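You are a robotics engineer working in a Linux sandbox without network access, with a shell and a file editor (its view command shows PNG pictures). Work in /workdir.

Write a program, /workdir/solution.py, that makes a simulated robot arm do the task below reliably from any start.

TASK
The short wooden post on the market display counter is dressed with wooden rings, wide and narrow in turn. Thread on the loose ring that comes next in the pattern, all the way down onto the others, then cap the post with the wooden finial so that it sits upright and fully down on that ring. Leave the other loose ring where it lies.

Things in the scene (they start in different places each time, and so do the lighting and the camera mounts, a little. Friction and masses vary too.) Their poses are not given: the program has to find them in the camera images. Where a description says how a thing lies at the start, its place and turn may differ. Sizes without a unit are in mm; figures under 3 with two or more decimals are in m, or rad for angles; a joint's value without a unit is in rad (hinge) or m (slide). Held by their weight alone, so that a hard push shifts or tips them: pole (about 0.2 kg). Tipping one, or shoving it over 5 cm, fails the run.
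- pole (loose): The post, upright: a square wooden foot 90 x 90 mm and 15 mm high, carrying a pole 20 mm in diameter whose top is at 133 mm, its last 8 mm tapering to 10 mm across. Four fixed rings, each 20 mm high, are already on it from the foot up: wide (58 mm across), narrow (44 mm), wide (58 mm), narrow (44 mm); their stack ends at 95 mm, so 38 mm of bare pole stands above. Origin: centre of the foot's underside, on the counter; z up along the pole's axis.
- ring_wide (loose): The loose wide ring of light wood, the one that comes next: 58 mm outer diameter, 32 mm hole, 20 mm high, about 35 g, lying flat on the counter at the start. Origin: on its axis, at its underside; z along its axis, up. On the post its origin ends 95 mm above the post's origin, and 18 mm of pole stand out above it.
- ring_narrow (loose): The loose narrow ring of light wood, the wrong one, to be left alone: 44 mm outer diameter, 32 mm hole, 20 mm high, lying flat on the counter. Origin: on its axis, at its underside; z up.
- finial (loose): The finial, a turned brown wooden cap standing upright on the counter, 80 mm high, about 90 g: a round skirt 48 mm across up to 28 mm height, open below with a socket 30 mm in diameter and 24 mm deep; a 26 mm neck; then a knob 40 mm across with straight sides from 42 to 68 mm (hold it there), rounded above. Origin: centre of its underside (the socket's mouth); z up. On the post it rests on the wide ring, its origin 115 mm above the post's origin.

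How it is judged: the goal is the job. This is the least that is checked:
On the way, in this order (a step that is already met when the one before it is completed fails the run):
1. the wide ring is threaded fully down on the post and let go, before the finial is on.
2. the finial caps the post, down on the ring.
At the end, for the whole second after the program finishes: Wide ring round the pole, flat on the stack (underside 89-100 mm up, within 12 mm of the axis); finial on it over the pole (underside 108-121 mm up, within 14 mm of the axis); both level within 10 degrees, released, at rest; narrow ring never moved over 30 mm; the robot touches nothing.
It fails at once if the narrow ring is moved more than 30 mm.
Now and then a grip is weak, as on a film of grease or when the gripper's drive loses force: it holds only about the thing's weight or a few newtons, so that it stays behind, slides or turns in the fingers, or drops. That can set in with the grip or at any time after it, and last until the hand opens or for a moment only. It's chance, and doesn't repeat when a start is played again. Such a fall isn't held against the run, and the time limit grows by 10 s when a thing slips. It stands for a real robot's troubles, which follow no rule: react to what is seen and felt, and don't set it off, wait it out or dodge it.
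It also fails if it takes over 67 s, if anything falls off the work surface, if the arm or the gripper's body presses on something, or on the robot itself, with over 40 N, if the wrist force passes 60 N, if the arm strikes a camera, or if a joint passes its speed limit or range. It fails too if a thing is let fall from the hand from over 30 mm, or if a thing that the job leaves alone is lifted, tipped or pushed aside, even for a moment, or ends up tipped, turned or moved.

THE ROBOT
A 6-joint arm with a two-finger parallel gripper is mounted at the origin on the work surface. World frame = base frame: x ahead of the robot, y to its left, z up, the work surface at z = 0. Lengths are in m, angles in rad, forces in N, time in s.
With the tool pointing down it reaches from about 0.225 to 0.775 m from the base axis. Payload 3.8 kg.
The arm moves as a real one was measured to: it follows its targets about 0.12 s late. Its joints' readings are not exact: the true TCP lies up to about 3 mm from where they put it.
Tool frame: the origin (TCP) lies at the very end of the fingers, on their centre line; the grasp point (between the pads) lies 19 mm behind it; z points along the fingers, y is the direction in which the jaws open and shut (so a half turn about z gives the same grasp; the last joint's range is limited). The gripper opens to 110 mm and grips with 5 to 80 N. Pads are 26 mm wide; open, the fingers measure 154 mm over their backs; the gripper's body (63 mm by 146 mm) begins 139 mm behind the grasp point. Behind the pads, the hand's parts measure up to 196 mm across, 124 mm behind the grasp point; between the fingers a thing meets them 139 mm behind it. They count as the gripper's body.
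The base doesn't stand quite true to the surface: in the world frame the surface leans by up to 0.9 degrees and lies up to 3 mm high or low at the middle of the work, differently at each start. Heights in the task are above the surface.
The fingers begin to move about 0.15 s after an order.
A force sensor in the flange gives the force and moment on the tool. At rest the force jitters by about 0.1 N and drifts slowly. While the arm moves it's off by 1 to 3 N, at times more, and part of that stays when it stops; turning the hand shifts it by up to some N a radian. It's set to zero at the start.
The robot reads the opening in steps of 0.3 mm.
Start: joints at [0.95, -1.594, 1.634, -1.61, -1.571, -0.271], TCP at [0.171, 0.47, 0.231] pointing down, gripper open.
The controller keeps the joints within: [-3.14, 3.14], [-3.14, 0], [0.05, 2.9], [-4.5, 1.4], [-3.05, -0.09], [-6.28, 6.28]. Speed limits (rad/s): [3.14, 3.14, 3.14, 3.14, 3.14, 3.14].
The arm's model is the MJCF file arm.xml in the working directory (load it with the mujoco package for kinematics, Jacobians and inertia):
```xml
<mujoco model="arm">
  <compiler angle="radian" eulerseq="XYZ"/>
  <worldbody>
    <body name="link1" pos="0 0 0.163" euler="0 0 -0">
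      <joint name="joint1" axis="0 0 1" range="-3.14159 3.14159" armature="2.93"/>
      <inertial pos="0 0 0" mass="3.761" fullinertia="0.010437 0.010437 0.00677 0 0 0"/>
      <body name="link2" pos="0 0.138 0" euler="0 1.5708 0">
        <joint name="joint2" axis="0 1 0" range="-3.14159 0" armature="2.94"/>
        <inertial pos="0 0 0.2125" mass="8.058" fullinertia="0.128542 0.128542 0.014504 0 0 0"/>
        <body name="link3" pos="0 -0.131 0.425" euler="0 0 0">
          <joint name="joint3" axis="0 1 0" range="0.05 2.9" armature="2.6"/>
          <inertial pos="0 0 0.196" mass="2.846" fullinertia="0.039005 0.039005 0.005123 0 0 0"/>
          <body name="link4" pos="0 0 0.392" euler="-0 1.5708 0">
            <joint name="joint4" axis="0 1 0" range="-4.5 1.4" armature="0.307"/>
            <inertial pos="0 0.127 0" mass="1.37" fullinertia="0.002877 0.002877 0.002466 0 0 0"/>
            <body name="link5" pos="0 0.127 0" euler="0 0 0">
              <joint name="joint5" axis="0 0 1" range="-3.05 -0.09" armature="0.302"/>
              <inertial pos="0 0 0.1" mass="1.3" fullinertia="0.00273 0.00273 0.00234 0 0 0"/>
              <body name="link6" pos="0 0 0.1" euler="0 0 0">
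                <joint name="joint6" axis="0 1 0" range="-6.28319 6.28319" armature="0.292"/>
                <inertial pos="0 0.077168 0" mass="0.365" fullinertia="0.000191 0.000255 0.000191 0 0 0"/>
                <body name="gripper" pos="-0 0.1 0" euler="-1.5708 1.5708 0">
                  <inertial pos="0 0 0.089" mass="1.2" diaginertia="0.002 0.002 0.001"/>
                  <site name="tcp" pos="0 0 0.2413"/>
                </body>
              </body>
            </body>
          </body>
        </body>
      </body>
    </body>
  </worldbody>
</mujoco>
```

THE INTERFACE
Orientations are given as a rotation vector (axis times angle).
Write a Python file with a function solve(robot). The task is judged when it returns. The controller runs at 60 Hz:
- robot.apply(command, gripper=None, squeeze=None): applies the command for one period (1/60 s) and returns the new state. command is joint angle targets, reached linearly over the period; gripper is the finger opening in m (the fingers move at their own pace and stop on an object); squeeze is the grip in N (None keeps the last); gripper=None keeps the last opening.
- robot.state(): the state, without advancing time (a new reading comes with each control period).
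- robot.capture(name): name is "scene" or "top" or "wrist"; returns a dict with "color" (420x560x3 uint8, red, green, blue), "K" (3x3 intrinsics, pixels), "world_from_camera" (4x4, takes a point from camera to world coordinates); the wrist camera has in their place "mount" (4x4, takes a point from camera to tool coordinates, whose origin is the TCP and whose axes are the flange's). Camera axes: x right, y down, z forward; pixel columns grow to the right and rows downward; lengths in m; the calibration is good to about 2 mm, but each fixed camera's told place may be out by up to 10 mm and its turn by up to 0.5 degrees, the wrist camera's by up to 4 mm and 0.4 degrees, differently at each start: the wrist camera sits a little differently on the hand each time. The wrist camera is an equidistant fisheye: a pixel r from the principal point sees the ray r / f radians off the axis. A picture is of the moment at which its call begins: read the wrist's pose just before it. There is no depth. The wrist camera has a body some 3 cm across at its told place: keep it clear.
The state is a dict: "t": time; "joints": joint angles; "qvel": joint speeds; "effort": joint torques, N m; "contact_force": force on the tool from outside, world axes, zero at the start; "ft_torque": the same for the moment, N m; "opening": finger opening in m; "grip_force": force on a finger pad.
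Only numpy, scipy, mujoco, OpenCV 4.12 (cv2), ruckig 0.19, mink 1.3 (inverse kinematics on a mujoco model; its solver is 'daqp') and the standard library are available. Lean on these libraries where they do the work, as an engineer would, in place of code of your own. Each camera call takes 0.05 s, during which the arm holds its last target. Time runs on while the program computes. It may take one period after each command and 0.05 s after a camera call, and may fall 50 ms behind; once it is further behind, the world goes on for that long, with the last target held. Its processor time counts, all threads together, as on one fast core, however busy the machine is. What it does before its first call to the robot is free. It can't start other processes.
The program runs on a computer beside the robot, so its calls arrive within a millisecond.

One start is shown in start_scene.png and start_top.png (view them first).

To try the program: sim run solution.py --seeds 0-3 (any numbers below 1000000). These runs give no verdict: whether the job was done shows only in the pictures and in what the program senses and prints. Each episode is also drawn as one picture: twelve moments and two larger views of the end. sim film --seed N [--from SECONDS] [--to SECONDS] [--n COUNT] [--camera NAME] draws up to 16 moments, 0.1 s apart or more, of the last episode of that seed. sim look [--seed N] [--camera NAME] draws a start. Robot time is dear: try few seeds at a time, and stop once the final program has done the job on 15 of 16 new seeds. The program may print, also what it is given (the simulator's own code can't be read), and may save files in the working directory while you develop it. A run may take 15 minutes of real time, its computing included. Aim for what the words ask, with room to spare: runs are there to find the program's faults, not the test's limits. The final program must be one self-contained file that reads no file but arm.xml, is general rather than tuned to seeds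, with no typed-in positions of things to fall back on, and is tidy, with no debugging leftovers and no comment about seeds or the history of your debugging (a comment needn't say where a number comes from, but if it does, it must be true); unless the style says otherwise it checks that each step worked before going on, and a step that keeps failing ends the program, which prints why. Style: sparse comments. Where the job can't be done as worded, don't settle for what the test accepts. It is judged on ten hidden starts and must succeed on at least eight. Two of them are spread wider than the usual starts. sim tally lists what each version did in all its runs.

View /workdir/start_scene.png

View /workdir/start_top.png

```bash
cd /workdir; ls -la; cat arm.xml | head -5; sim --help; sim run --help; sim look --help; sim film --help; nproc; python -V
```

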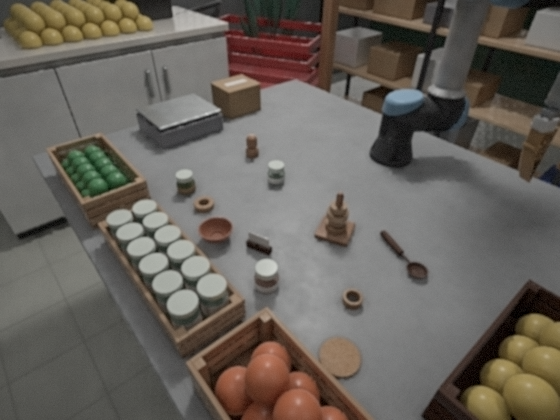

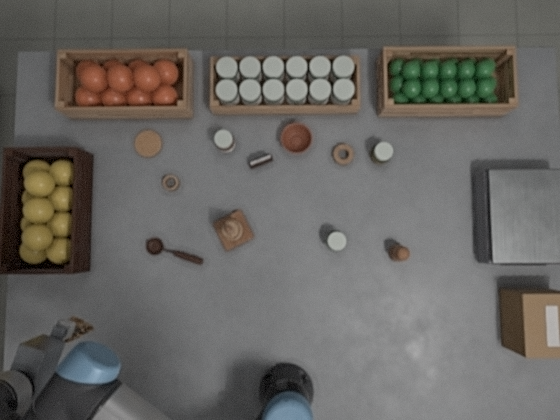

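```text
total 648
drwxr-xr-x  3 agent agent   4096 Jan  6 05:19 .
drwxr-xr-x 23 root  root    4096 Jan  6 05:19 ..
-rw-r--r--  1 agent agent   1907 Jan  1  1970 arm.xml
drwxr-xr-x  2 agent agent   4096 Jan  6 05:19 pics
-rw-r--r--  1 agent agent 321487 Jan  1  1970 start_scene.png
-rw-r--r--  1 agent agent 319525 Jan  1  1970 start_top.png
<mujoco model="arm">
  <compiler angle="radian" eulerseq="XYZ"/>
  <worldbody>
    <body name="link1" pos="0 0 0.163" euler="0 0 -0">
      <joint name="joint1" axis="0 0 1" range="-3.14159 3.14159" armature="2.93"/>
usage: sim [-h] {run,look,film,tally} ...

positional arguments:
  {run,look,film,tally}

options:
  -h, --help            show this help message and exit
usage: sim run [-h] [--seeds SEEDS] [--film] program

positional arguments:
  program

options:
  -h, --help     show this help message and exit
  --seeds SEEDS
  --film
usage: sim look [-h] [--seed SEED] [--camera CAMERA]

options:
  -h, --help       show this help message and exit
  --seed SEED
  --camera CAMERA
usage: sim film [-h] [--seed SEED] [--from START] [--to STOP] [--n N]
                [--camera CAMERA]

options:
  -h, --help       show this help message and exit
  --seed SEED
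  --from START
  --to STOP
  --n N
  --camera CAMERA
4
Python 3.13.15
```

```bash
cd /workdir; for s in 1 2 3; do sim look --seed $s; done; sim look --seed 1 --camera wrist; ls pics; sim tally
```

```text
picture: /workdir/pics/look_1.png
picture: /workdir/pics/look_2.png
picture: /workdir/pics/look_3.png
picture: /workdir/pics/look_4.png
look_1.png
look_2.png
look_3.png
look_4.png
no runs yet
```

View /workdir/pics/look_1.png

View /workdir/pics/look_2.png

View /workdir/pics/look_4.png

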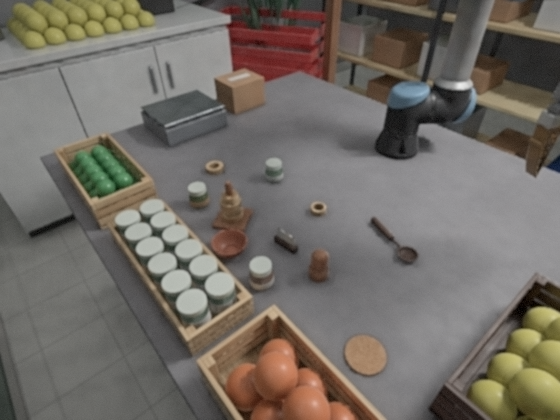

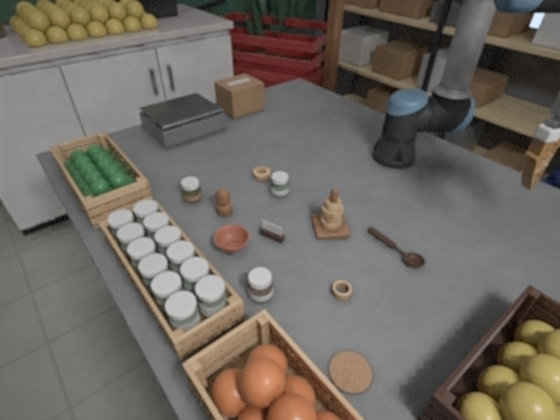

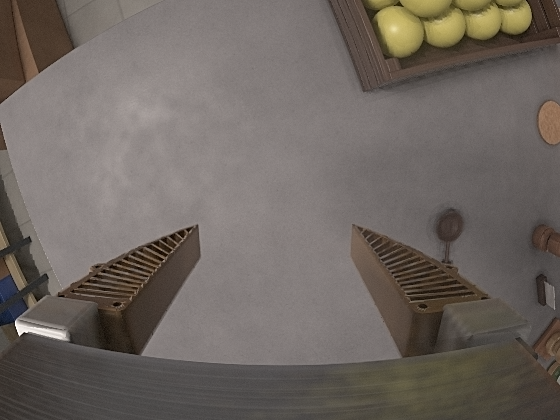

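```bash
cd /workdir; mkdir -p data; cat > grab.py <<'E'
import pickle, time, numpy as np
def solve(robot):
    d={'state':robot.state()}
    for n in ('top','scene','wrist'): d[n]=robot.capture(n)
    d['top2']=robot.capture('top')
    import os
    k=len([f for f in os.listdir('data') if f.startswith('g')])
    pickle.dump(d,open(f'data/g{k}.pkl','wb'))
    np.set_printoptions(precision=4,suppress=True)
    print(k)
    if k<2:
        print(d['state'])
        for n in ('top','scene','wrist'):
            print(n,{a:b for a,b in d[n].items() if a!='color'})
E
time sim run grab.py --seeds 0-1; ls data pics
```

```text
seed 0: ran (1.5 s)
  peaks (forces smoothed over 0.04 s; joint_speed as a share of its limit): {'wrist_N': 0.03, 'joint_speed': 0.0}
  printed:
    1
    {'t': 0.0, 'joints': array([ 0.9497, -1.5943,  1.6338, -1.6103, -1.5708, -0.2713]), 'qvel': array([ 0.0008, -0.0005, -0.0008, -0.0005, -0.0007,  0.0003]), 'effort': array([  0.0092, -23.6015, -24.5515,  -2.8413,  -0.0261,   0.0129]), 'contact_force': array([0., 0., 0.]), 'ft_torque': array([-0.    , -0.0006,  0.0004]), 'grip_force': 0.0, 'opening': 0.11063}
    top {'K': array([[415.656 ,   0.    , 276.5285],
           [  0.    , 415.656 , 207.0586],
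           [  0.    ,   0.    ,   1.    ]]), 'world_from_camera': array([[ 0.0082, -0.9964,  0.0847,  0.4259],
           [-0.9999, -0.0074,  0.01  , -0.004 ],
           [-0.0093, -0.0848, -0.9964,  1.1908],
           [ 0.    ,  0.    ,  0.    ,  1.    ]])}
    scene {'K': array([[357.2019,   0.    , 280.7437],
           [  0.    , 357.2019, 207.9203],
           [  0.    ,   0.    ,   1.    ]]), 'world_from_camera': array([[-0.7401,  0.4263, -0.5202,  1.0316],
           [ 0.6723,  0.4876, -0.557 ,  0.5608],
           [ 0.0162, -0.7619, -0.6474,  0.6798],
           [ 0.    ,  0.    ,  0.    ,  1.    ]])}
    wrist {'K': array([[325.1923,   0.    , 283.5196],
           [  0.    , 325.1923, 206.6144],
           [  0.    ,   0.    ,   1.    ]]), 'mount': array([[ 0.0008,  0.974 ,  0.2263, -0.0743],
           [-1.    ,  0.0008,  0.0002, -0.0051],
           [ 0.    , -0.2263,  0.974 , -0.2212],
           [ 0.    ,  0.    ,  0.    ,  1.    ]])}
seed 1: ran (1.5 s)
  peaks (forces smoothed over 0.04 s; joint_speed as a share of its limit): {'wrist_N': 0.02, 'joint_speed': 0.0}
  printed:
    0
    {'t': 0.0, 'joints': array([ 0.9497, -1.5943,  1.6338, -1.6103, -1.5708, -0.2713]), 'qvel': array([-0.0003,  0.0002, -0.0013,  0.0007,  0.001 ,  0.0007]), 'effort': array([ -0.3326, -23.0186, -24.5841,  -2.8745,  -0.0024,   0.0299]), 'contact_force': array([0., 0., 0.]), 'ft_torque': array([0.007 , 0.0047, 0.0026]), 'grip_force': 0.0, 'opening': 0.11063}
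    top {'K': array([[415.656 ,   0.    , 276.5285],
           [  0.    , 415.656 , 207.0586],
           [  0.    ,   0.    ,   1.    ]]), 'world_from_camera': array([[ 0.0148, -0.997 ,  0.0761,  0.4345],
           [-0.9996, -0.0165, -0.0221,  0.029 ],
           [ 0.0233, -0.0758, -0.9969,  1.168 ],
           [ 0.    ,  0.    ,  0.    ,  1.    ]])}
    scene {'K': array([[357.2019,   0.    , 280.7437],
           [  0.    , 357.2019, 207.9203],
           [  0.    ,   0.    ,   1.    ]]), 'world_from_camera': array([[-0.7673,  0.4196, -0.485 ,  1.0256],
           [ 0.6413,  0.4937, -0.5874,  0.589 ],
           [-0.007 , -0.7617, -0.6479,  0.6624],
           [ 0.    ,  0.    ,  0.    ,  1.    ]])}
    wrist {'K': array([[325.1923,   0.    , 283.5196],
           [  0.    , 325.1923, 206.6144],
           [  0.    ,   0.    ,   1.    ]]), 'mount': array([[ 0.0008,  0.974 ,  0.2263, -0.0743],
           [-1.    ,  0.0008,  0.0002, -0.0051],
           [ 0.    , -0.2263,  0.974 , -0.2212],
           [ 0.    ,  0.    ,  0.    ,  1.    ]])}
2 run
data:
g0.pkl
g1.pkl

pics:
look_1.png
look_2.png
look_3.png
look_4.png

real	0m3.339s
user	0m0.023s
sys	0m0.005s
```

```bash
cd /workdir; rm data/*; cat > grab.py <<'E'
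import pickle, numpy as np
def solve(robot):
    d={'state':robot.state()}
    for n in ('top','scene','wrist'): d[n]=robot.capture(n)
    k='%06d'%(abs(d['top']['world_from_camera'][0,3])*1e6)
    pickle.dump(d,open(f'data/g{k}.pkl','wb'))
    print('KEY',k, d['wrist']['mount'][:3].round(4).tolist())
E
sim run grab.py --seeds 0-19 > grab.log; python - <<'E'
import re,os
t=open('grab.log').read()
for s,k in re.findall(r'seed (\d+):.*?KEY (\d+)',t,re.S): os.rename(f'data/g{k}.pkl',f'data/s{s}.pkl')
E
grep KEY grab.log | head -5
cat > mont.py <<'E'
import pickle,cv2,numpy as np,sys
def ortho(c,z=0.01,res=0.002):
    xs=np.arange(0.9,0.15,-res); ys=np.arange(0.5,-0.5,-res)
    Y,X=np.meshgrid(ys,xs); P=np.stack([X,Y,np.full_like(X,z)],-1)
    T=c['world_from_camera']; p=(P-T[:3,3])@T[:3,:3]; u=p@c['K'].T; u=(u[...,:2]/u[...,2:]).astype('f4')
    return cv2.remap(c['color'],u[...,0],u[...,1],cv2.INTER_CUBIC)
ims=[ortho(pickle.load(open(f'data/s{s}.pkl','rb'))['top']) for s in range(20)]
for k in range(2):
    im=(ims+ims)[k*12:k*12+12]
    cv2.imwrite(f'pics/m{k}.png',np.vstack([np.hstack(im[i*4:i*4+4]) for i in range(3)])[...,::-1])
E
python mont.py
```

View /workdir/pics/m0.png

View /workdir/pics/m1.png

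```text
    KEY 425875 [[0.0008, 0.974, 0.2263, -0.0743], [-1.0, 0.0008, 0.0002, -0.0051], [0.0, -0.2263, 0.974, -0.2212]]
    KEY 434472 [[0.0008, 0.974, 0.2263, -0.0743], [-1.0, 0.0008, 0.0002, -0.0051], [0.0, -0.2263, 0.974, -0.2212]]
    KEY 418199 [[0.0008, 0.974, 0.2263, -0.0743], [-1.0, 0.0008, 0.0002, -0.0051], [0.0, -0.2263, 0.974, -0.2212]]
    KEY 431833 [[0.0008, 0.974, 0.2263, -0.0743], [-1.0, 0.0008, 0.0002, -0.0051], [0.0, -0.2263, 0.974, -0.2212]]
    KEY 447982 [[0.0008, 0.974, 0.2263, -0.0743], [-1.0, 0.0008, 0.0002, -0.0051], [0.0, -0.2263, 0.974, -0.2212]]
```

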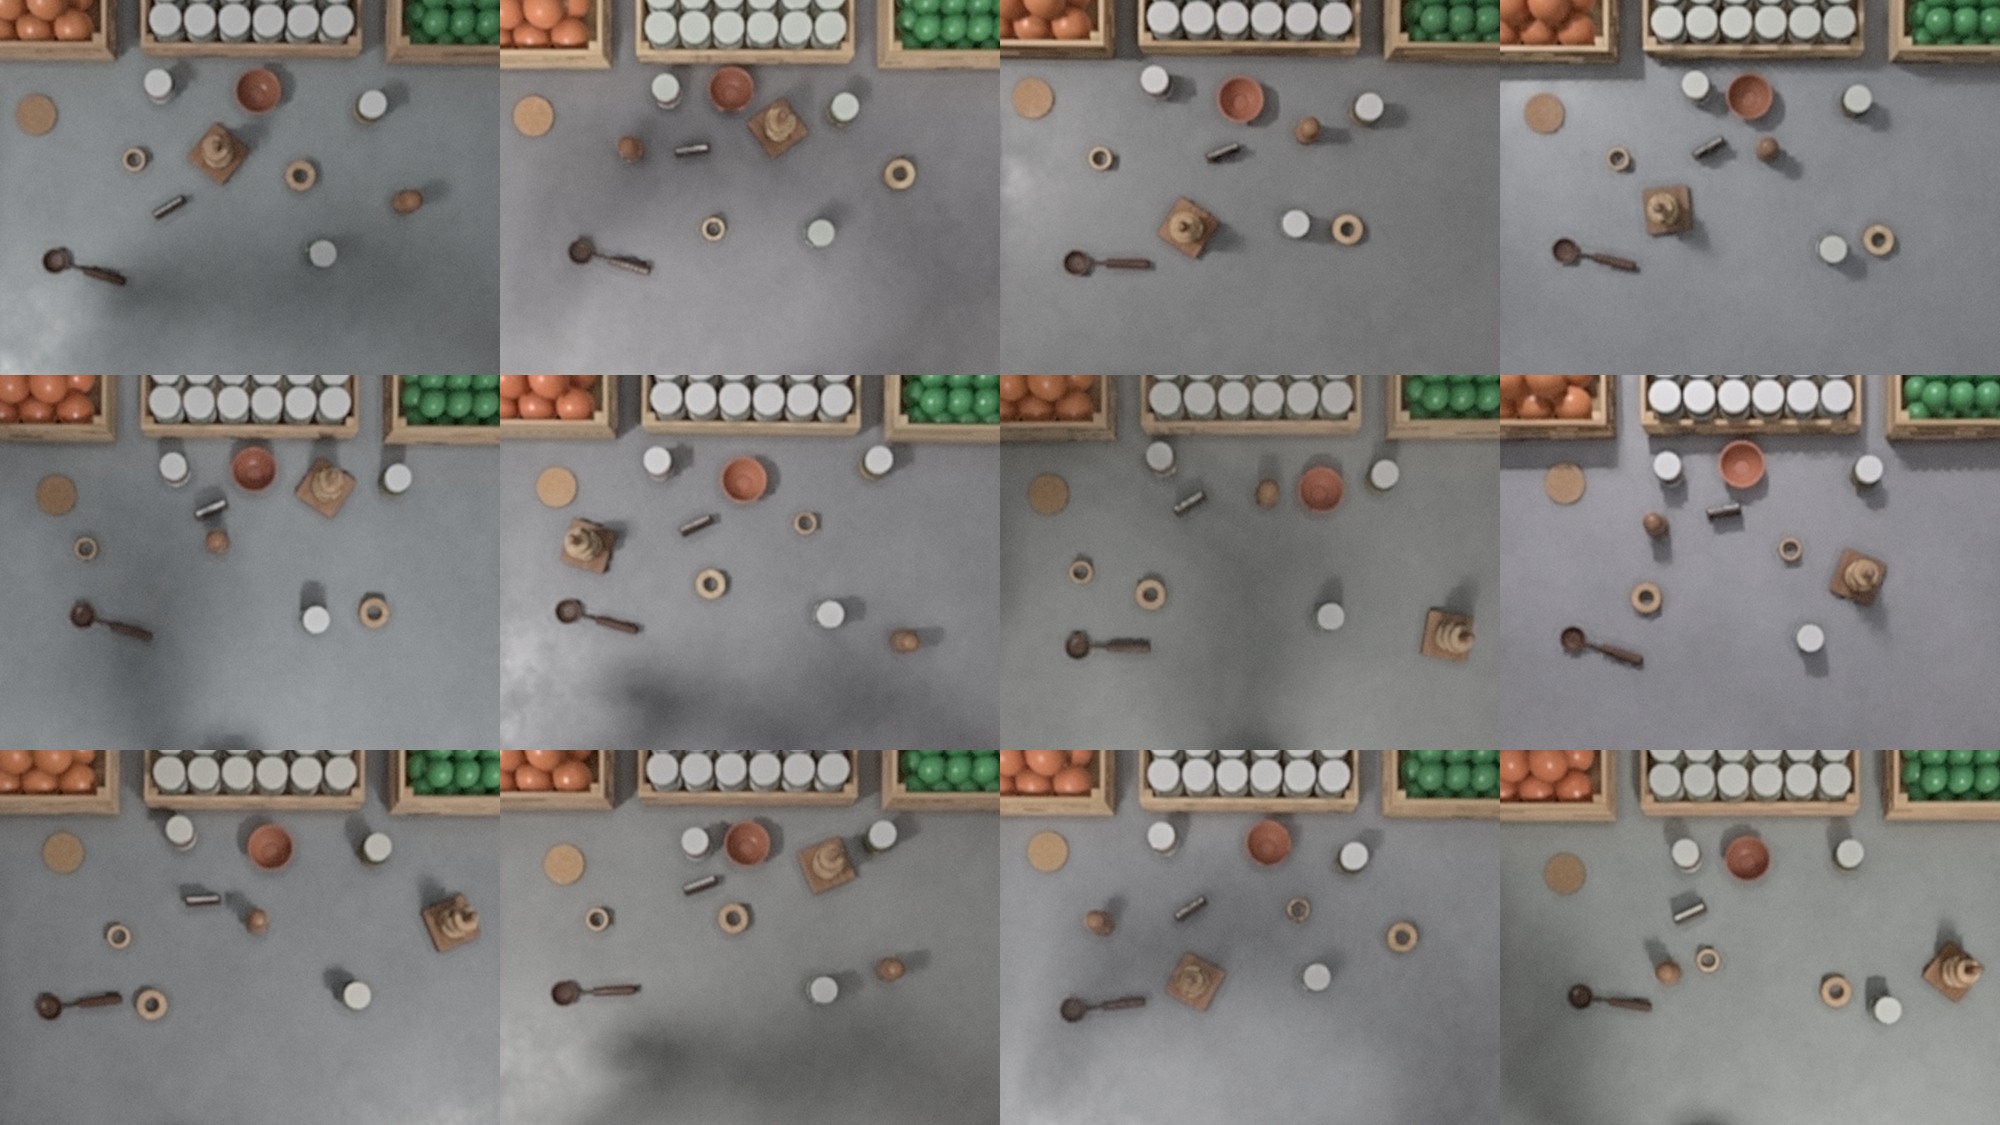

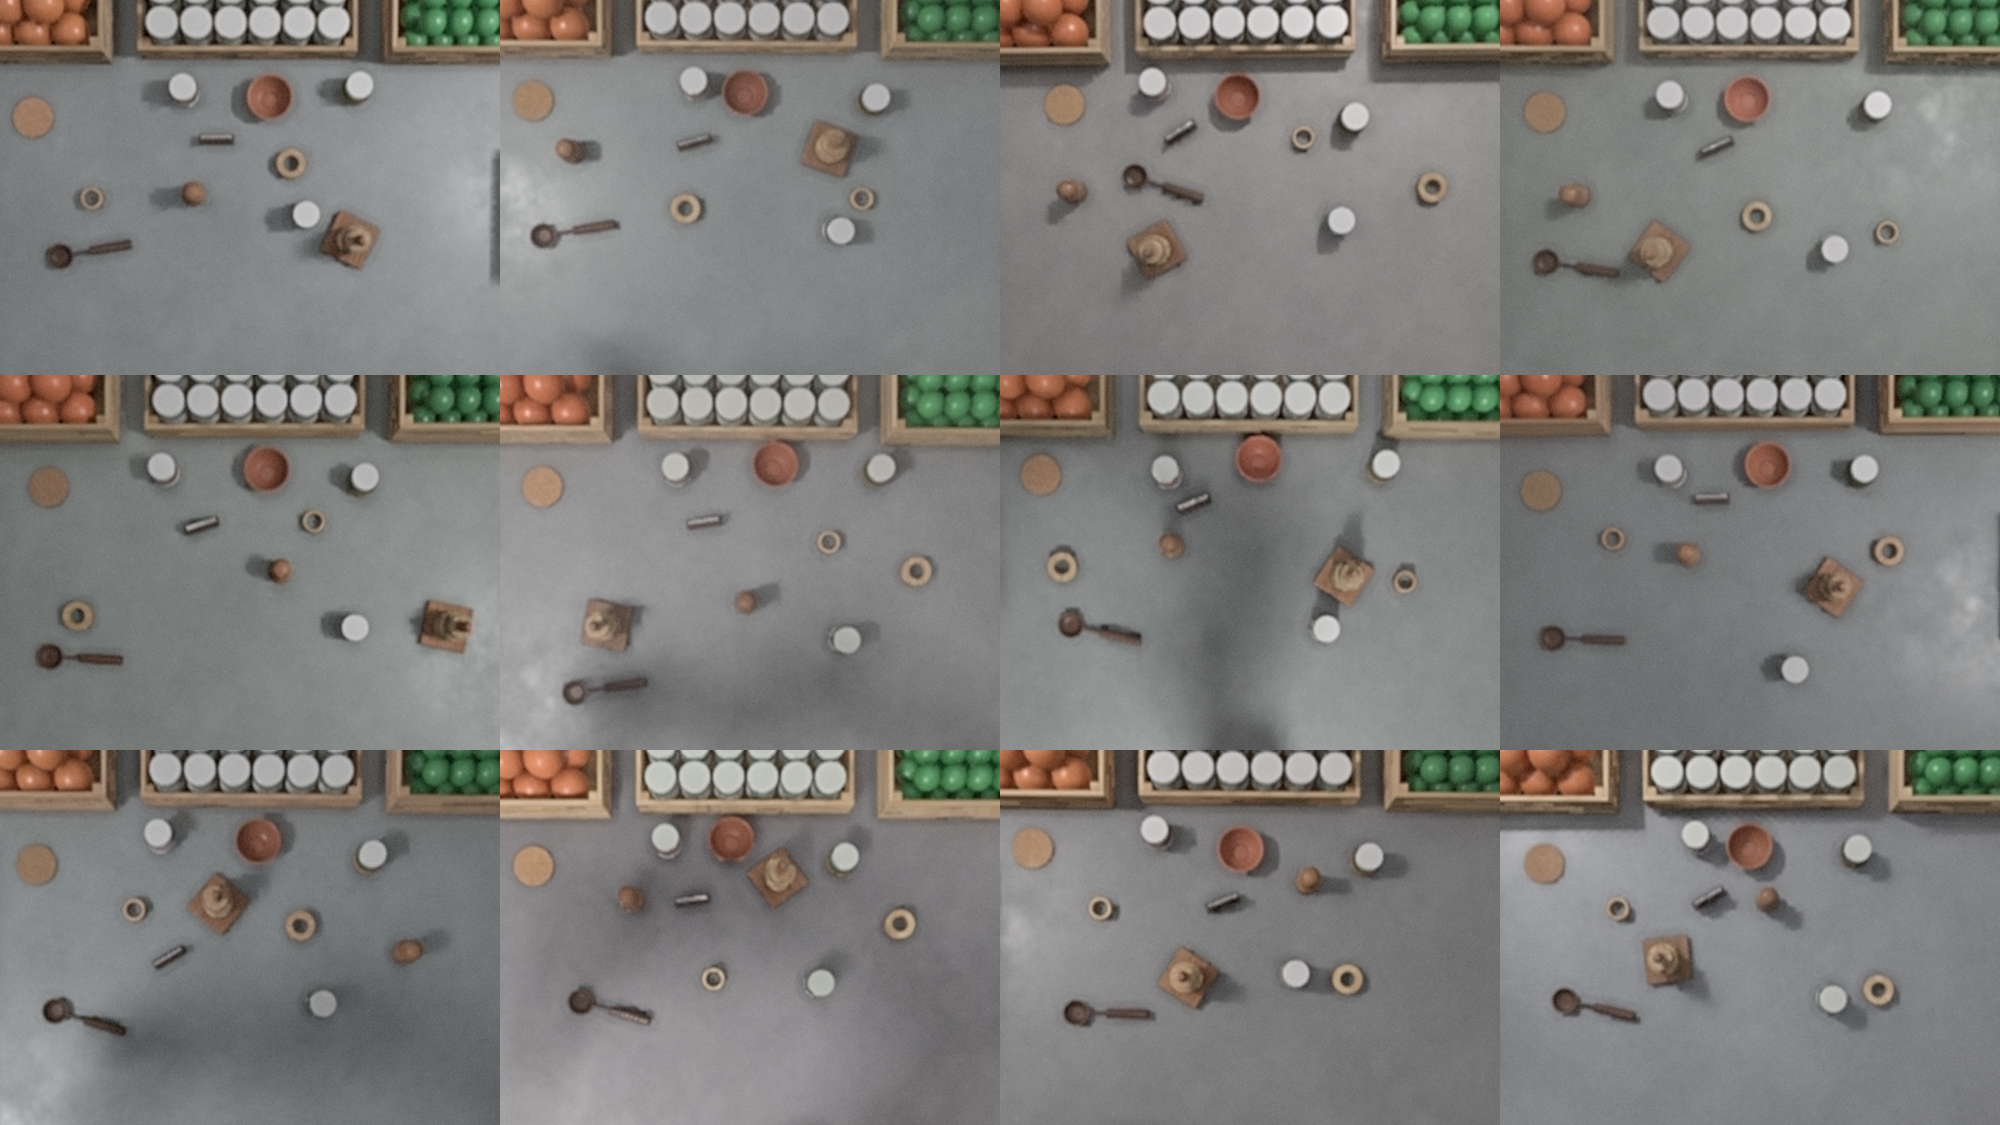

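```bash
cd /workdir; cat > col.py <<'E'
import pickle,cv2,numpy as np
from mont import ortho
rows=[]
for s in (1,6,10,14):
    im=ortho(pickle.load(open(f'data/s{s}.pkl','rb'))['top'])[40:300].astype('f4')
    bg=np.median(im.reshape(-1,3),0); print(bg)
    L=np.log(cv2.GaussianBlur(im,(0,0),0.8)+4)-np.log(bg+4)
    w=L[...,0]-L[...,2]; h=(L[...,0]-L[...,1])/np.maximum(w,0.1)
    f=lambda a:cv2.applyColorMap(np.clip(a*255,0,255).astype('u1'),cv2.COLORMAP_TURBO)
    rows.append(np.hstack([im[...,::-1].astype('u1'),f(w),f(h*(w>0.15)),f(L.mean(2)/2+.5)]))
cv2.imwrite('pics/c.png',np.vstack(rows))
E
python col.py
```

View /workdir/pics/c.png

```text
[125. 122. 122.]
[116. 114. 110.]
[126. 125. 124.]
[137. 134. 133.]
```

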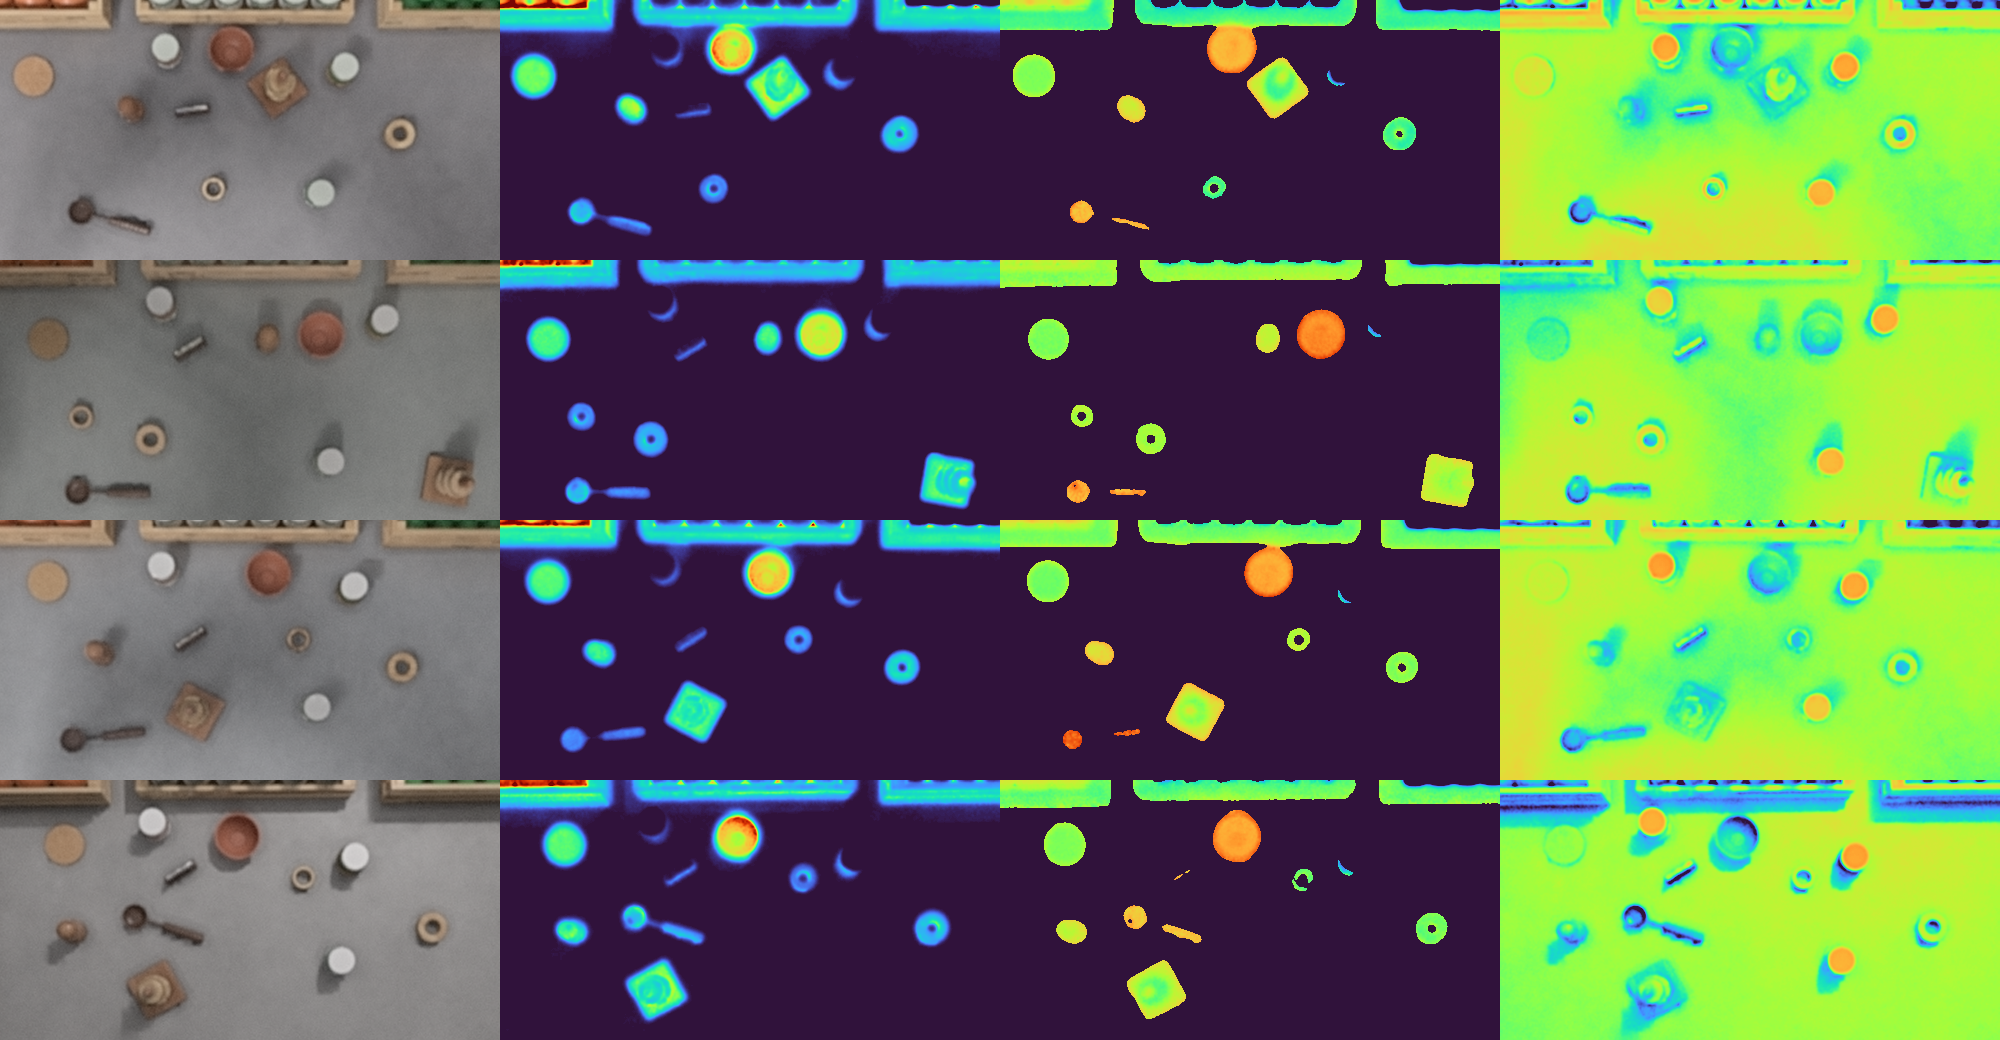

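```bash
cd /workdir; cat > p_arm.py <<'E'
import cv2
import mink
import mujoco
import numpy as np
import ruckig
from scipy.optimize import least_squares
from scipy.spatial.transform import Rotation

cv2.setNumThreads(1)

DT = 1 / 60
UP = np.array([0.0, 0.0, 1.0])


class Failure(Exception):
    pass


def pose(position, rotation):
    T = np.eye(4)
    T[:3, :3], T[:3, 3] = rotation, position
    return T


def turn(rotvec):
    return Rotation.from_rotvec(rotvec).as_matrix()


def down(yaw):
    return turn(yaw * UP) @ np.diag([1.0, -1.0, -1.0])


def yaw_of(T):
    return np.arctan2(T[0, 1], -T[1, 1])


def wrap(angle):
    return (angle + np.pi) % (2 * np.pi) - np.pi


def unit(v):
    return v / np.maximum(np.linalg.norm(v, axis=-1, keepdims=True), 1e-12)


class Arm:
    def __init__(self, robot):
        self.robot = robot
        self.model = mujoco.MjModel.from_xml_path("arm.xml")
        self.data = mujoco.MjData(self.model)
        self.config = mink.Configuration(self.model)
        self.task = mink.FrameTask("tcp", "site", position_cost=1.0, orientation_cost=0.5)
        self.state = robot.state()
        self.q = np.array(self.state["joints"])
        self.target = self.fk(self.q)

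    def fk(self, q):
        self.data.qpos[:] = q
        mujoco.mj_kinematics(self.model, self.data)
        site = self.data.site("tcp")
        return pose(site.xpos, site.xmat.reshape(3, 3))

    def ik(self, T, q, steps=2):
        self.config.update(q)
        self.task.set_target(mink.SE3.from_matrix(T))
        for _ in range(steps):
            self.config.integrate_inplace(mink.solve_ik(self.config, [self.task], 1.0, "daqp", 1e-6), 1.0)
        return self.config.q.copy()

    def tcp(self):
        return self.fk(self.state["joints"])

    def step(self, **grip):
        self.state = self.robot.apply(self.q, **grip)

    def wait(self, seconds):
        for _ in range(round(seconds / DT)):
            self.step()

    def move(self, T, speed=0.4, stop=None):
        A = self.target
        shift = T[:3, 3] - A[:3, 3]
        spin = Rotation.from_matrix(T[:3, :3] @ A[:3, :3].T).as_rotvec()
        length = max(np.linalg.norm(shift), 0.2 * np.linalg.norm(spin), 1e-6)
        plan, path = ruckig.InputParameter(1), ruckig.Trajectory(1)
        plan.target_position = [length]
        plan.max_velocity, plan.max_acceleration, plan.max_jerk = [speed], [1.2], [10.0]
        ruckig.Ruckig(1).calculate(plan, path)
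        for t in np.arange(DT, path.duration + DT, DT):
            s = path.at_time(min(t, path.duration))[0][0] / length
            self.target = pose(A[:3, 3] + s * shift, turn(s * spin) @ A[:3, :3])
            self.q = self.ik(self.target, self.q)
            self.step()
            if stop and stop():
                return False
        return True
E
cat > p_top.py <<'E'
from p_arm import *
CELL=0.002
X0,Y0=0.85,0.55
def plan_view(shot,z):
    X,Y=np.meshgrid(np.arange(X0,0.15,-CELL),np.arange(Y0,-Y0,-CELL),indexing='ij')
    T=shot['world_from_camera']
    u=(np.stack([X,Y,np.full_like(X,z)],-1)-T[:3,3])@T[:3,:3]@shot['K'].T
    u=(u[...,:2]/u[...,2:]).astype('f4')
    return cv2.remap(shot['color'],u[...,0],u[...,1],cv2.INTER_LINEAR,borderMode=cv2.BORDER_REPLICATE)
def feats(im):
    small=cv2.resize(im,None,fx=.25,fy=.25,interpolation=cv2.INTER_AREA)
    bg=cv2.resize(cv2.medianBlur(small,31),im.shape[1::-1]).astype('f4')
    g=np.median(im.reshape(-1,3)[::7],0).astype('f4')
    rel=cv2.GaussianBlur(im.astype('f4'),(0,0),.8)*(g.mean()/g)/(bg.mean(2,keepdims=True)+1)
    return rel[...,0]-rel[...,2],rel[...,0]-rel[...,1],rel.mean(2)
def tmpl(f,R):
    n=int(R/CELL); x,y=np.meshgrid(*[np.arange(-n,n+1)*CELL]*2,indexing='ij')
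    return cv2.GaussianBlur(f(x,y).astype('f4'),(0,0),1.8)
def peaks(s,n=4):
    s=s.copy();out=[]
    for _ in range(n):
        i,j=np.unravel_index(s.argmax(),s.shape);out.append((s[i,j],i,j));cv2.circle(s,(int(j),int(i)),15,-9,-1)
    return out
def ncc(w,t):
    n=len(t)//2
    return cv2.matchTemplate(cv2.copyMakeBorder(w,n,n,n,n,cv2.BORDER_REPLICATE),t,cv2.TM_CCOEFF_NORMED)
def rough(shot,verbose=False):
    w,rg,L=feats(plan_view(shot,0.015)); res={}
    sq=lambda a:lambda x,y:np.maximum(abs(x*np.cos(a)+y*np.sin(a)),abs(y*np.cos(a)-x*np.sin(a)))<.046
    T={'post':[tmpl(sq(a),.066) for a in np.arange(0,np.pi/2,np.pi/12)],
       'wide':[tmpl(lambda x,y:(np.hypot(x,y)<.03)&(np.hypot(x,y)>.014),.04)],
       'narrow':[tmpl(lambda x,y:(np.hypot(x,y)<.023)&(np.hypot(x,y)>.014),.034)],
       'finial':[tmpl(lambda x,y:np.hypot(x,y)<.025,.04)]}
    for k,ts in T.items():
        s=np.max([ncc(w,t) for t in ts],0); 
        m=lambda a:cv2.filter2D(a,-1,ts[0]/ts[0].sum())
        mw,mr,mL=m(w),m(rg),m(L)
        s[mw<.06]=0
        if verbose: print(' ',k,' | '.join('%.2f (%.3f,%.3f) w%.2f h%.2f L%.2f'%(v,X0-i*CELL,Y0-j*CELL,mw[i,j],mr[i,j]/mw[i,j],mL[i,j]) for v,i,j in peaks(s,3)))
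        v,i,j=peaks(s,1)[0]; res[k]=np.array([X0-i*CELL,Y0-j*CELL])
    return res
if __name__=='__main__':
    import pickle,time
    for s in range(20):
        print(s); t=time.time(); rough(pickle.load(open(f'data/s{s}.pkl','rb'))['top'],True)
    print(time.time()-t)
E
python p_top.py
```

```text
0
  post 0.97 (0.592,0.064) w0.29 h0.61 L0.79 | 0.89 (0.716,-0.016) w0.35 h0.76 L0.74 | 0.82 (0.670,0.426) w0.23 h0.56 L0.92
  wide 0.97 (0.548,-0.100) w0.27 h0.57 L0.99 | 0.84 (0.580,0.230) w0.11 h0.56 L0.87 | 0.73 (0.678,-0.232) w0.07 h0.44 L1.08
  narrow 0.94 (0.580,0.230) w0.16 h0.57 L0.89 | 0.81 (0.548,-0.100) w0.30 h0.57 L0.98 | 0.76 (0.380,0.386) w0.11 h0.73 L0.44
  finial 0.98 (0.380,0.386) w0.11 h0.74 L0.48 | 0.95 (0.496,-0.312) w0.33 h0.63 L0.79 | 0.94 (0.580,0.230) w0.14 h0.57 L0.83
1
  post 0.92 (0.644,-0.056) w0.32 h0.53 L0.90 | 0.82 (0.668,0.432) w0.29 h0.51 L1.04 | 0.71 (0.720,0.038) w0.40 h0.74 L0.81
  wide 0.96 (0.552,-0.296) w0.28 h0.40 L1.13 | 0.83 (0.444,0.074) w0.11 h0.40 L0.96 | 0.71 (0.668,0.432) w0.47 h0.50 L1.10
  narrow 0.94 (0.444,0.074) w0.16 h0.40 L1.01 | 0.79 (0.552,-0.296) w0.31 h0.41 L1.14 | 0.75 (0.398,0.336) w0.10 h0.70 L0.49
  finial 0.98 (0.398,0.336) w0.10 h0.70 L0.51 | 0.96 (0.604,0.238) w0.28 h0.63 L0.74 | 0.93 (0.444,0.074) w0.14 h0.41 L0.92
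2
  post 0.98 (0.446,0.124) w0.31 h0.55 L0.82 | 0.91 (0.702,0.018) w0.43 h0.76 L0.82 | 0.83 (0.704,0.434) w0.25 h0.56 L0.98
  wide 0.97 (0.442,-0.194) w0.30 h0.47 L1.11 | 0.82 (0.582,0.298) w0.13 h0.49 L0.90 | 0.72 (0.704,0.434) w0.41 h0.55 L0.99
  narrow 0.91 (0.582,0.298) w0.17 h0.48 L0.92 | 0.78 (0.442,-0.194) w0.32 h0.47 L1.12 | 0.76 (0.374,0.344) w0.13 h0.73 L0.49
  finial 0.98 (0.374,0.344) w0.13 h0.73 L0.52 | 0.97 (0.640,-0.114) w0.33 h0.59 L0.80 | 0.94 (0.584,0.298) w0.16 h0.49 L0.85
3
  post 0.96 (0.482,0.166) w0.28 h0.54 L0.74 | 0.90 (0.706,0.002) w0.40 h0.73 L0.78 | 0.81 (0.674,0.410) w0.22 h0.57 L0.92
  wide 0.97 (0.420,-0.254) w0.29 h0.46 L1.03 | 0.82 (0.582,0.264) w0.13 h0.51 L0.86 | 0.80 (0.724,0.106) w0.07 h0.24 L1.17
  narrow 0.94 (0.582,0.264) w0.17 h0.51 L0.85 | 0.79 (0.420,-0.254) w0.32 h0.46 L1.03 | 0.77 (0.404,-0.164) w0.06 h0.03 L1.30
  finial 0.97 (0.398,0.368) w0.16 h0.70 L0.52 | 0.96 (0.404,-0.164) w0.06 h0.04 L1.29 | 0.95 (0.602,-0.032) w0.22 h0.60 L0.71
4
  post 0.98 (0.674,-0.148) w0.31 h0.58 L0.85 | 0.85 (0.708,-0.006) w0.36 h0.78 L0.75 | 0.81 (0.660,0.386) w0.24 h0.55 L0.89
  wide 0.98 (0.426,-0.246) w0.26 h0.53 L0.92 | 0.82 (0.552,0.326) w0.13 h0.52 L0.90 | 0.74 (0.660,0.386) w0.41 h0.55 L0.86
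  narrow 0.93 (0.552,0.326) w0.18 h0.52 L0.90 | 0.81 (0.426,-0.246) w0.28 h0.53 L0.92 | 0.72 (0.420,0.334) w0.14 h0.74 L0.51
  finial 0.98 (0.420,0.334) w0.15 h0.74 L0.52 | 0.97 (0.566,0.066) w0.29 h0.63 L0.84 | 0.93 (0.552,0.326) w0.16 h0.52 L0.85
5
  post 0.96 (0.558,0.324) w0.23 h0.52 L0.73 | 0.91 (0.690,0.012) w0.41 h0.72 L0.81 | 0.82 (0.678,0.386) w0.26 h0.49 L1.02
  wide 0.97 (0.482,0.078) w0.21 h0.40 L1.03 | 0.81 (0.604,-0.110) w0.11 h0.44 L0.91 | 0.72 (0.676,0.386) w0.43 h0.49 L1.05
  narrow 0.92 (0.604,-0.110) w0.16 h0.45 L0.92 | 0.81 (0.482,0.078) w0.24 h0.40 L1.04 | 0.77 (0.428,0.362) w0.11 h0.67 L0.49
  finial 0.98 (0.428,0.362) w0.12 h0.67 L0.53 | 0.95 (0.368,-0.310) w0.28 h0.58 L0.83 | 0.95 (0.604,-0.110) w0.14 h0.45 L0.85
6
  post 0.96 (0.378,-0.392) w0.28 h0.60 L0.81 | 0.90 (0.672,-0.140) w0.39 h0.80 L0.82 | 0.81 (0.662,0.402) w0.24 h0.54 L0.94
  wide 0.97 (0.462,0.198) w0.25 h0.57 L1.05 | 0.83 (0.506,0.336) w0.13 h0.60 L0.92 | 0.72 (0.662,0.404) w0.39 h0.53 L0.93
  narrow 0.92 (0.506,0.336) w0.17 h0.59 L0.92 | 0.80 (0.462,0.198) w0.27 h0.57 L1.05 | 0.74 (0.358,0.344) w0.11 h0.75 L0.52
  finial 0.98 (0.360,0.344) w0.12 h0.75 L0.54 | 0.97 (0.664,-0.036) w0.31 h0.62 L0.85 | 0.94 (0.506,0.336) w0.15 h0.59 L0.86
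7
  post 0.95 (0.496,-0.214) w0.27 h0.54 L0.75 | 0.88 (0.718,0.016) w0.48 h0.74 L0.86 | 0.82 (0.684,0.370) w0.24 h0.51 L0.90
  wide 0.98 (0.454,0.208) w0.27 h0.49 L0.94 | 0.82 (0.552,-0.080) w0.12 h0.52 L0.87 | 0.72 (0.684,0.370) w0.39 h0.50 L0.95
  narrow 0.94 (0.552,-0.080) w0.17 h0.51 L0.87 | 0.80 (0.454,0.208) w0.30 h0.49 L0.93 | 0.71 (0.370,0.352) w0.16 h0.70 L0.48
  finial 0.97 (0.370,0.352) w0.17 h0.69 L0.50 | 0.94 (0.604,0.190) w0.20 h0.61 L0.68 | 0.94 (0.552,-0.080) w0.15 h0.51 L0.80
8
  post 0.95 (0.554,-0.402) w0.29 h0.58 L0.75 | 0.90 (0.706,-0.038) w0.39 h0.74 L0.75 | 0.82 (0.694,0.372) w0.27 h0.51 L0.95
  wide 0.97 (0.392,0.196) w0.29 h0.54 L1.04 | 0.84 (0.528,0.262) w0.15 h0.53 L0.95 | 0.80 (0.696,-0.244) w0.09 h0.28 L0.99
  narrow 0.93 (0.528,0.262) w0.20 h0.52 L1.00 | 0.79 (0.392,0.196) w0.32 h0.53 L1.04 | 0.75 (0.410,-0.210) w0.06 h0.20 L1.30
  finial 0.98 (0.388,0.400) w0.17 h0.73 L0.50 | 0.97 (0.558,-0.014) w0.25 h0.62 L0.78 | 0.95 (0.410,-0.210) w0.07 h0.21 L1.29
9
  post 0.97 (0.670,-0.150) w0.29 h0.57 L0.85 | 0.91 (0.712,0.006) w0.36 h0.76 L0.75 | 0.82 (0.672,0.370) w0.24 h0.53 L0.99
  wide 0.97 (0.564,0.034) w0.24 h0.55 L0.99 | 0.81 (0.562,0.304) w0.10 h0.55 L0.88 | 0.72 (0.672,0.370) w0.41 h0.52 L1.03
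  narrow 0.91 (0.562,0.304) w0.14 h0.54 L0.90 | 0.80 (0.564,0.034) w0.26 h0.54 L0.98 | 0.74 (0.414,0.370) w0.11 h0.77 L0.46
  finial 0.98 (0.414,0.370) w0.12 h0.77 L0.49 | 0.97 (0.462,-0.280) w0.27 h0.61 L0.81 | 0.95 (0.562,0.304) w0.13 h0.54 L0.83
10
  post 0.99 (0.436,0.110) w0.27 h0.57 L0.84 | 0.85 (0.710,-0.036) w0.37 h0.76 L0.78 | 0.81 (0.696,0.404) w0.26 h0.48 L0.99
  wide 0.98 (0.526,-0.302) w0.27 h0.48 L0.98 | 0.84 (0.580,-0.096) w0.11 h0.52 L0.87 | 0.72 (0.698,0.404) w0.42 h0.48 L1.01
  narrow 0.94 (0.582,-0.096) w0.15 h0.52 L0.87 | 0.81 (0.526,-0.302) w0.30 h0.48 L0.98 | 0.72 (0.382,0.352) w0.06 h0.80 L0.50
  finial 0.98 (0.382,0.352) w0.07 h0.79 L0.51 | 0.93 (0.554,0.302) w0.24 h0.64 L0.75 | 0.93 (0.582,-0.096) w0.13 h0.52 L0.83
11
  post 0.96 (0.456,-0.404) w0.27 h0.59 L0.75 | 0.90 (0.684,0.006) w0.32 h0.79 L0.69 | 0.81 (0.654,0.370) w0.21 h0.57 L0.90
  wide 0.97 (0.418,-0.170) w0.26 h0.58 L0.95 | 0.81 (0.480,0.084) w0.12 h0.57 L0.93 | 0.73 (0.652,0.370) w0.36 h0.57 L0.87
  narrow 0.92 (0.480,0.084) w0.17 h0.57 L0.96 | 0.82 (0.418,-0.170) w0.29 h0.58 L0.95 | 0.72 (0.408,0.340) w0.11 h0.74 L0.46
  finial 0.98 (0.454,0.164) w0.27 h0.62 L0.76 | 0.98 (0.408,0.338) w0.12 h0.75 L0.48 | 0.95 (0.480,0.084) w0.15 h0.57 L0.89
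12
  post 0.97 (0.422,-0.198) w0.25 h0.60 L0.67 | 0.90 (0.706,-0.036) w0.37 h0.74 L0.74 | 0.82 (0.664,0.432) w0.30 h0.61 L0.99
  wide 0.98 (0.572,-0.080) w0.25 h0.53 L0.91 | 0.82 (0.504,0.316) w0.13 h0.52 L0.89 | 0.71 (0.664,0.434) w0.49 h0.61 L1.01
  narrow 0.94 (0.504,0.316) w0.17 h0.53 L0.89 | 0.81 (0.572,-0.080) w0.27 h0.53 L0.90 | 0.72 (0.388,0.380) w0.12 h0.71 L0.47
  finial 0.98 (0.388,0.380) w0.13 h0.71 L0.49 | 0.97 (0.514,0.112) w0.28 h0.63 L0.74 | 0.92 (0.504,0.316) w0.15 h0.53 L0.83
13
  post 0.97 (0.602,-0.156) w0.28 h0.58 L0.81 | 0.90 (0.714,0.010) w0.31 h0.76 L0.73 | 0.82 (0.698,0.434) w0.24 h0.55 L0.94
  wide 0.98 (0.484,0.130) w0.23 h0.50 L0.98 | 0.82 (0.504,-0.222) w0.12 h0.50 L0.93 | 0.72 (0.700,0.434) w0.38 h0.54 L0.92
  narrow 0.93 (0.504,-0.222) w0.17 h0.50 L0.95 | 0.80 (0.484,0.130) w0.25 h0.50 L0.98 | 0.75 (0.430,0.412) w0.10 h0.76 L0.55
  finial 0.98 (0.430,0.410) w0.10 h0.76 L0.59 | 0.93 (0.504,-0.222) w0.15 h0.50 L0.89 | 0.92 (0.600,0.364) w0.19 h0.64 L0.70
14
  post 0.98 (0.402,0.186) w0.25 h0.55 L0.79 | 0.90 (0.706,0.028) w0.34 h0.77 L0.72 | 0.82 (0.690,0.370) w0.25 h0.51 L0.95
  wide 0.97 (0.526,-0.362) w0.22 h0.47 L0.92 | 0.83 (0.624,-0.106) w0.09 h0.45 L0.87 | 0.71 (0.690,0.370) w0.41 h0.51 L0.99
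  narrow 0.93 (0.624,-0.104) w0.12 h0.45 L0.86 | 0.79 (0.526,-0.362) w0.24 h0.48 L0.91 | 0.76 (0.546,0.230) w0.11 h0.68 L0.49
  finial 0.98 (0.546,0.230) w0.11 h0.68 L0.51 | 0.94 (0.520,0.358) w0.24 h0.60 L0.74 | 0.93 (0.624,-0.106) w0.11 h0.45 L0.82
15
  post 0.96 (0.398,0.182) w0.26 h0.60 L0.85 | 0.90 (0.702,0.008) w0.36 h0.81 L0.83 | 0.83 (0.676,0.410) w0.25 h0.59 L0.98
  wide 0.98 (0.468,-0.014) w0.20 h0.50 L1.00 | 0.83 (0.436,-0.272) w0.08 h0.49 L0.89 | 0.71 (0.676,0.410) w0.41 h0.59 L1.01
  narrow 0.95 (0.436,-0.272) w0.12 h0.50 L0.90 | 0.79 (0.468,-0.014) w0.22 h0.50 L0.99 | 0.74 (0.376,0.408) w0.12 h0.74 L0.56
  finial 0.98 (0.376,0.408) w0.13 h0.74 L0.58 | 0.94 (0.436,-0.272) w0.10 h0.49 L0.85 | 0.93 (0.512,0.350) w0.27 h0.65 L0.84
16
  post 0.96 (0.398,-0.390) w0.25 h0.62 L0.62 | 0.87 (0.708,-0.030) w0.35 h0.79 L0.71 | 0.81 (0.676,0.402) w0.24 h0.62 L0.92
  wide 0.97 (0.418,0.344) w0.29 h0.54 L0.94 | 0.83 (0.606,-0.126) w0.11 h0.54 L0.86 | 0.73 (0.676,0.402) w0.40 h0.62 L0.90
  narrow 0.94 (0.606,-0.126) w0.15 h0.54 L0.86 | 0.80 (0.418,0.344) w0.32 h0.54 L0.93 | 0.72 (0.338,0.400) w0.17 h0.75 L0.47
  finial 0.98 (0.338,0.400) w0.18 h0.76 L0.48 | 0.97 (0.508,-0.062) w0.28 h0.67 L0.73 | 0.93 (0.606,-0.126) w0.13 h0.54 L0.81
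17
  post 0.96 (0.400,0.286) w0.19 h0.57 L0.77 | 0.82 (0.678,0.414) w0.24 h0.57 L0.97 | 0.74 (0.720,-0.050) w0.32 h0.77 L0.75
  wide 0.97 (0.508,-0.330) w0.22 h0.49 L1.02 | 0.82 (0.566,-0.156) w0.10 h0.51 L0.94 | 0.72 (0.678,0.414) w0.39 h0.56 L0.99
  narrow 0.92 (0.566,-0.156) w0.14 h0.50 L0.97 | 0.80 (0.508,-0.330) w0.25 h0.49 L1.01 | 0.79 (0.266,0.348) w0.09 h0.78 L0.57
  finial 0.98 (0.266,0.348) w0.09 h0.78 L0.62 | 0.96 (0.446,0.008) w0.17 h0.64 L0.77 | 0.94 (0.566,-0.156) w0.12 h0.50 L0.91
18
  post 0.98 (0.496,-0.186) w0.28 h0.55 L0.85 | 0.82 (0.732,-0.016) w0.46 h0.79 L0.82 | 0.82 (0.700,0.418) w0.26 h0.58 L1.00
  wide 0.97 (0.518,0.374) w0.24 h0.44 L0.99 | 0.81 (0.488,-0.308) w0.11 h0.46 L0.87 | 0.72 (0.700,0.418) w0.44 h0.57 L1.02
  narrow 0.92 (0.488,-0.308) w0.16 h0.47 L0.88 | 0.80 (0.518,0.374) w0.26 h0.44 L0.99 | 0.73 (0.402,0.358) w0.14 h0.74 L0.54
  finial 0.98 (0.402,0.356) w0.15 h0.74 L0.56 | 0.98 (0.560,0.158) w0.28 h0.62 L0.85 | 0.94 (0.488,-0.308) w0.14 h0.46 L0.82
19
  post 0.96 (0.476,-0.166) w0.26 h0.60 L0.77 | 0.90 (0.720,-0.032) w0.41 h0.75 L0.79 | 0.82 (0.668,0.418) w0.24 h0.53 L0.96
  wide 0.98 (0.548,-0.276) w0.23 h0.55 L0.95 | 0.83 (0.572,0.274) w0.13 h0.55 L0.91 | 0.72 (0.668,0.418) w0.39 h0.52 L0.98
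  narrow 0.93 (0.572,0.274) w0.18 h0.55 L0.92 | 0.81 (0.548,-0.276) w0.26 h0.55 L0.95 | 0.72 (0.374,0.394) w0.12 h0.77 L0.57
  finial 0.98 (0.374,0.394) w0.13 h0.77 L0.58 | 0.97 (0.542,0.124) w0.28 h0.63 L0.85 | 0.93 (0.572,0.274) w0.16 h0.55 L0.87
0.14178252220153809
```

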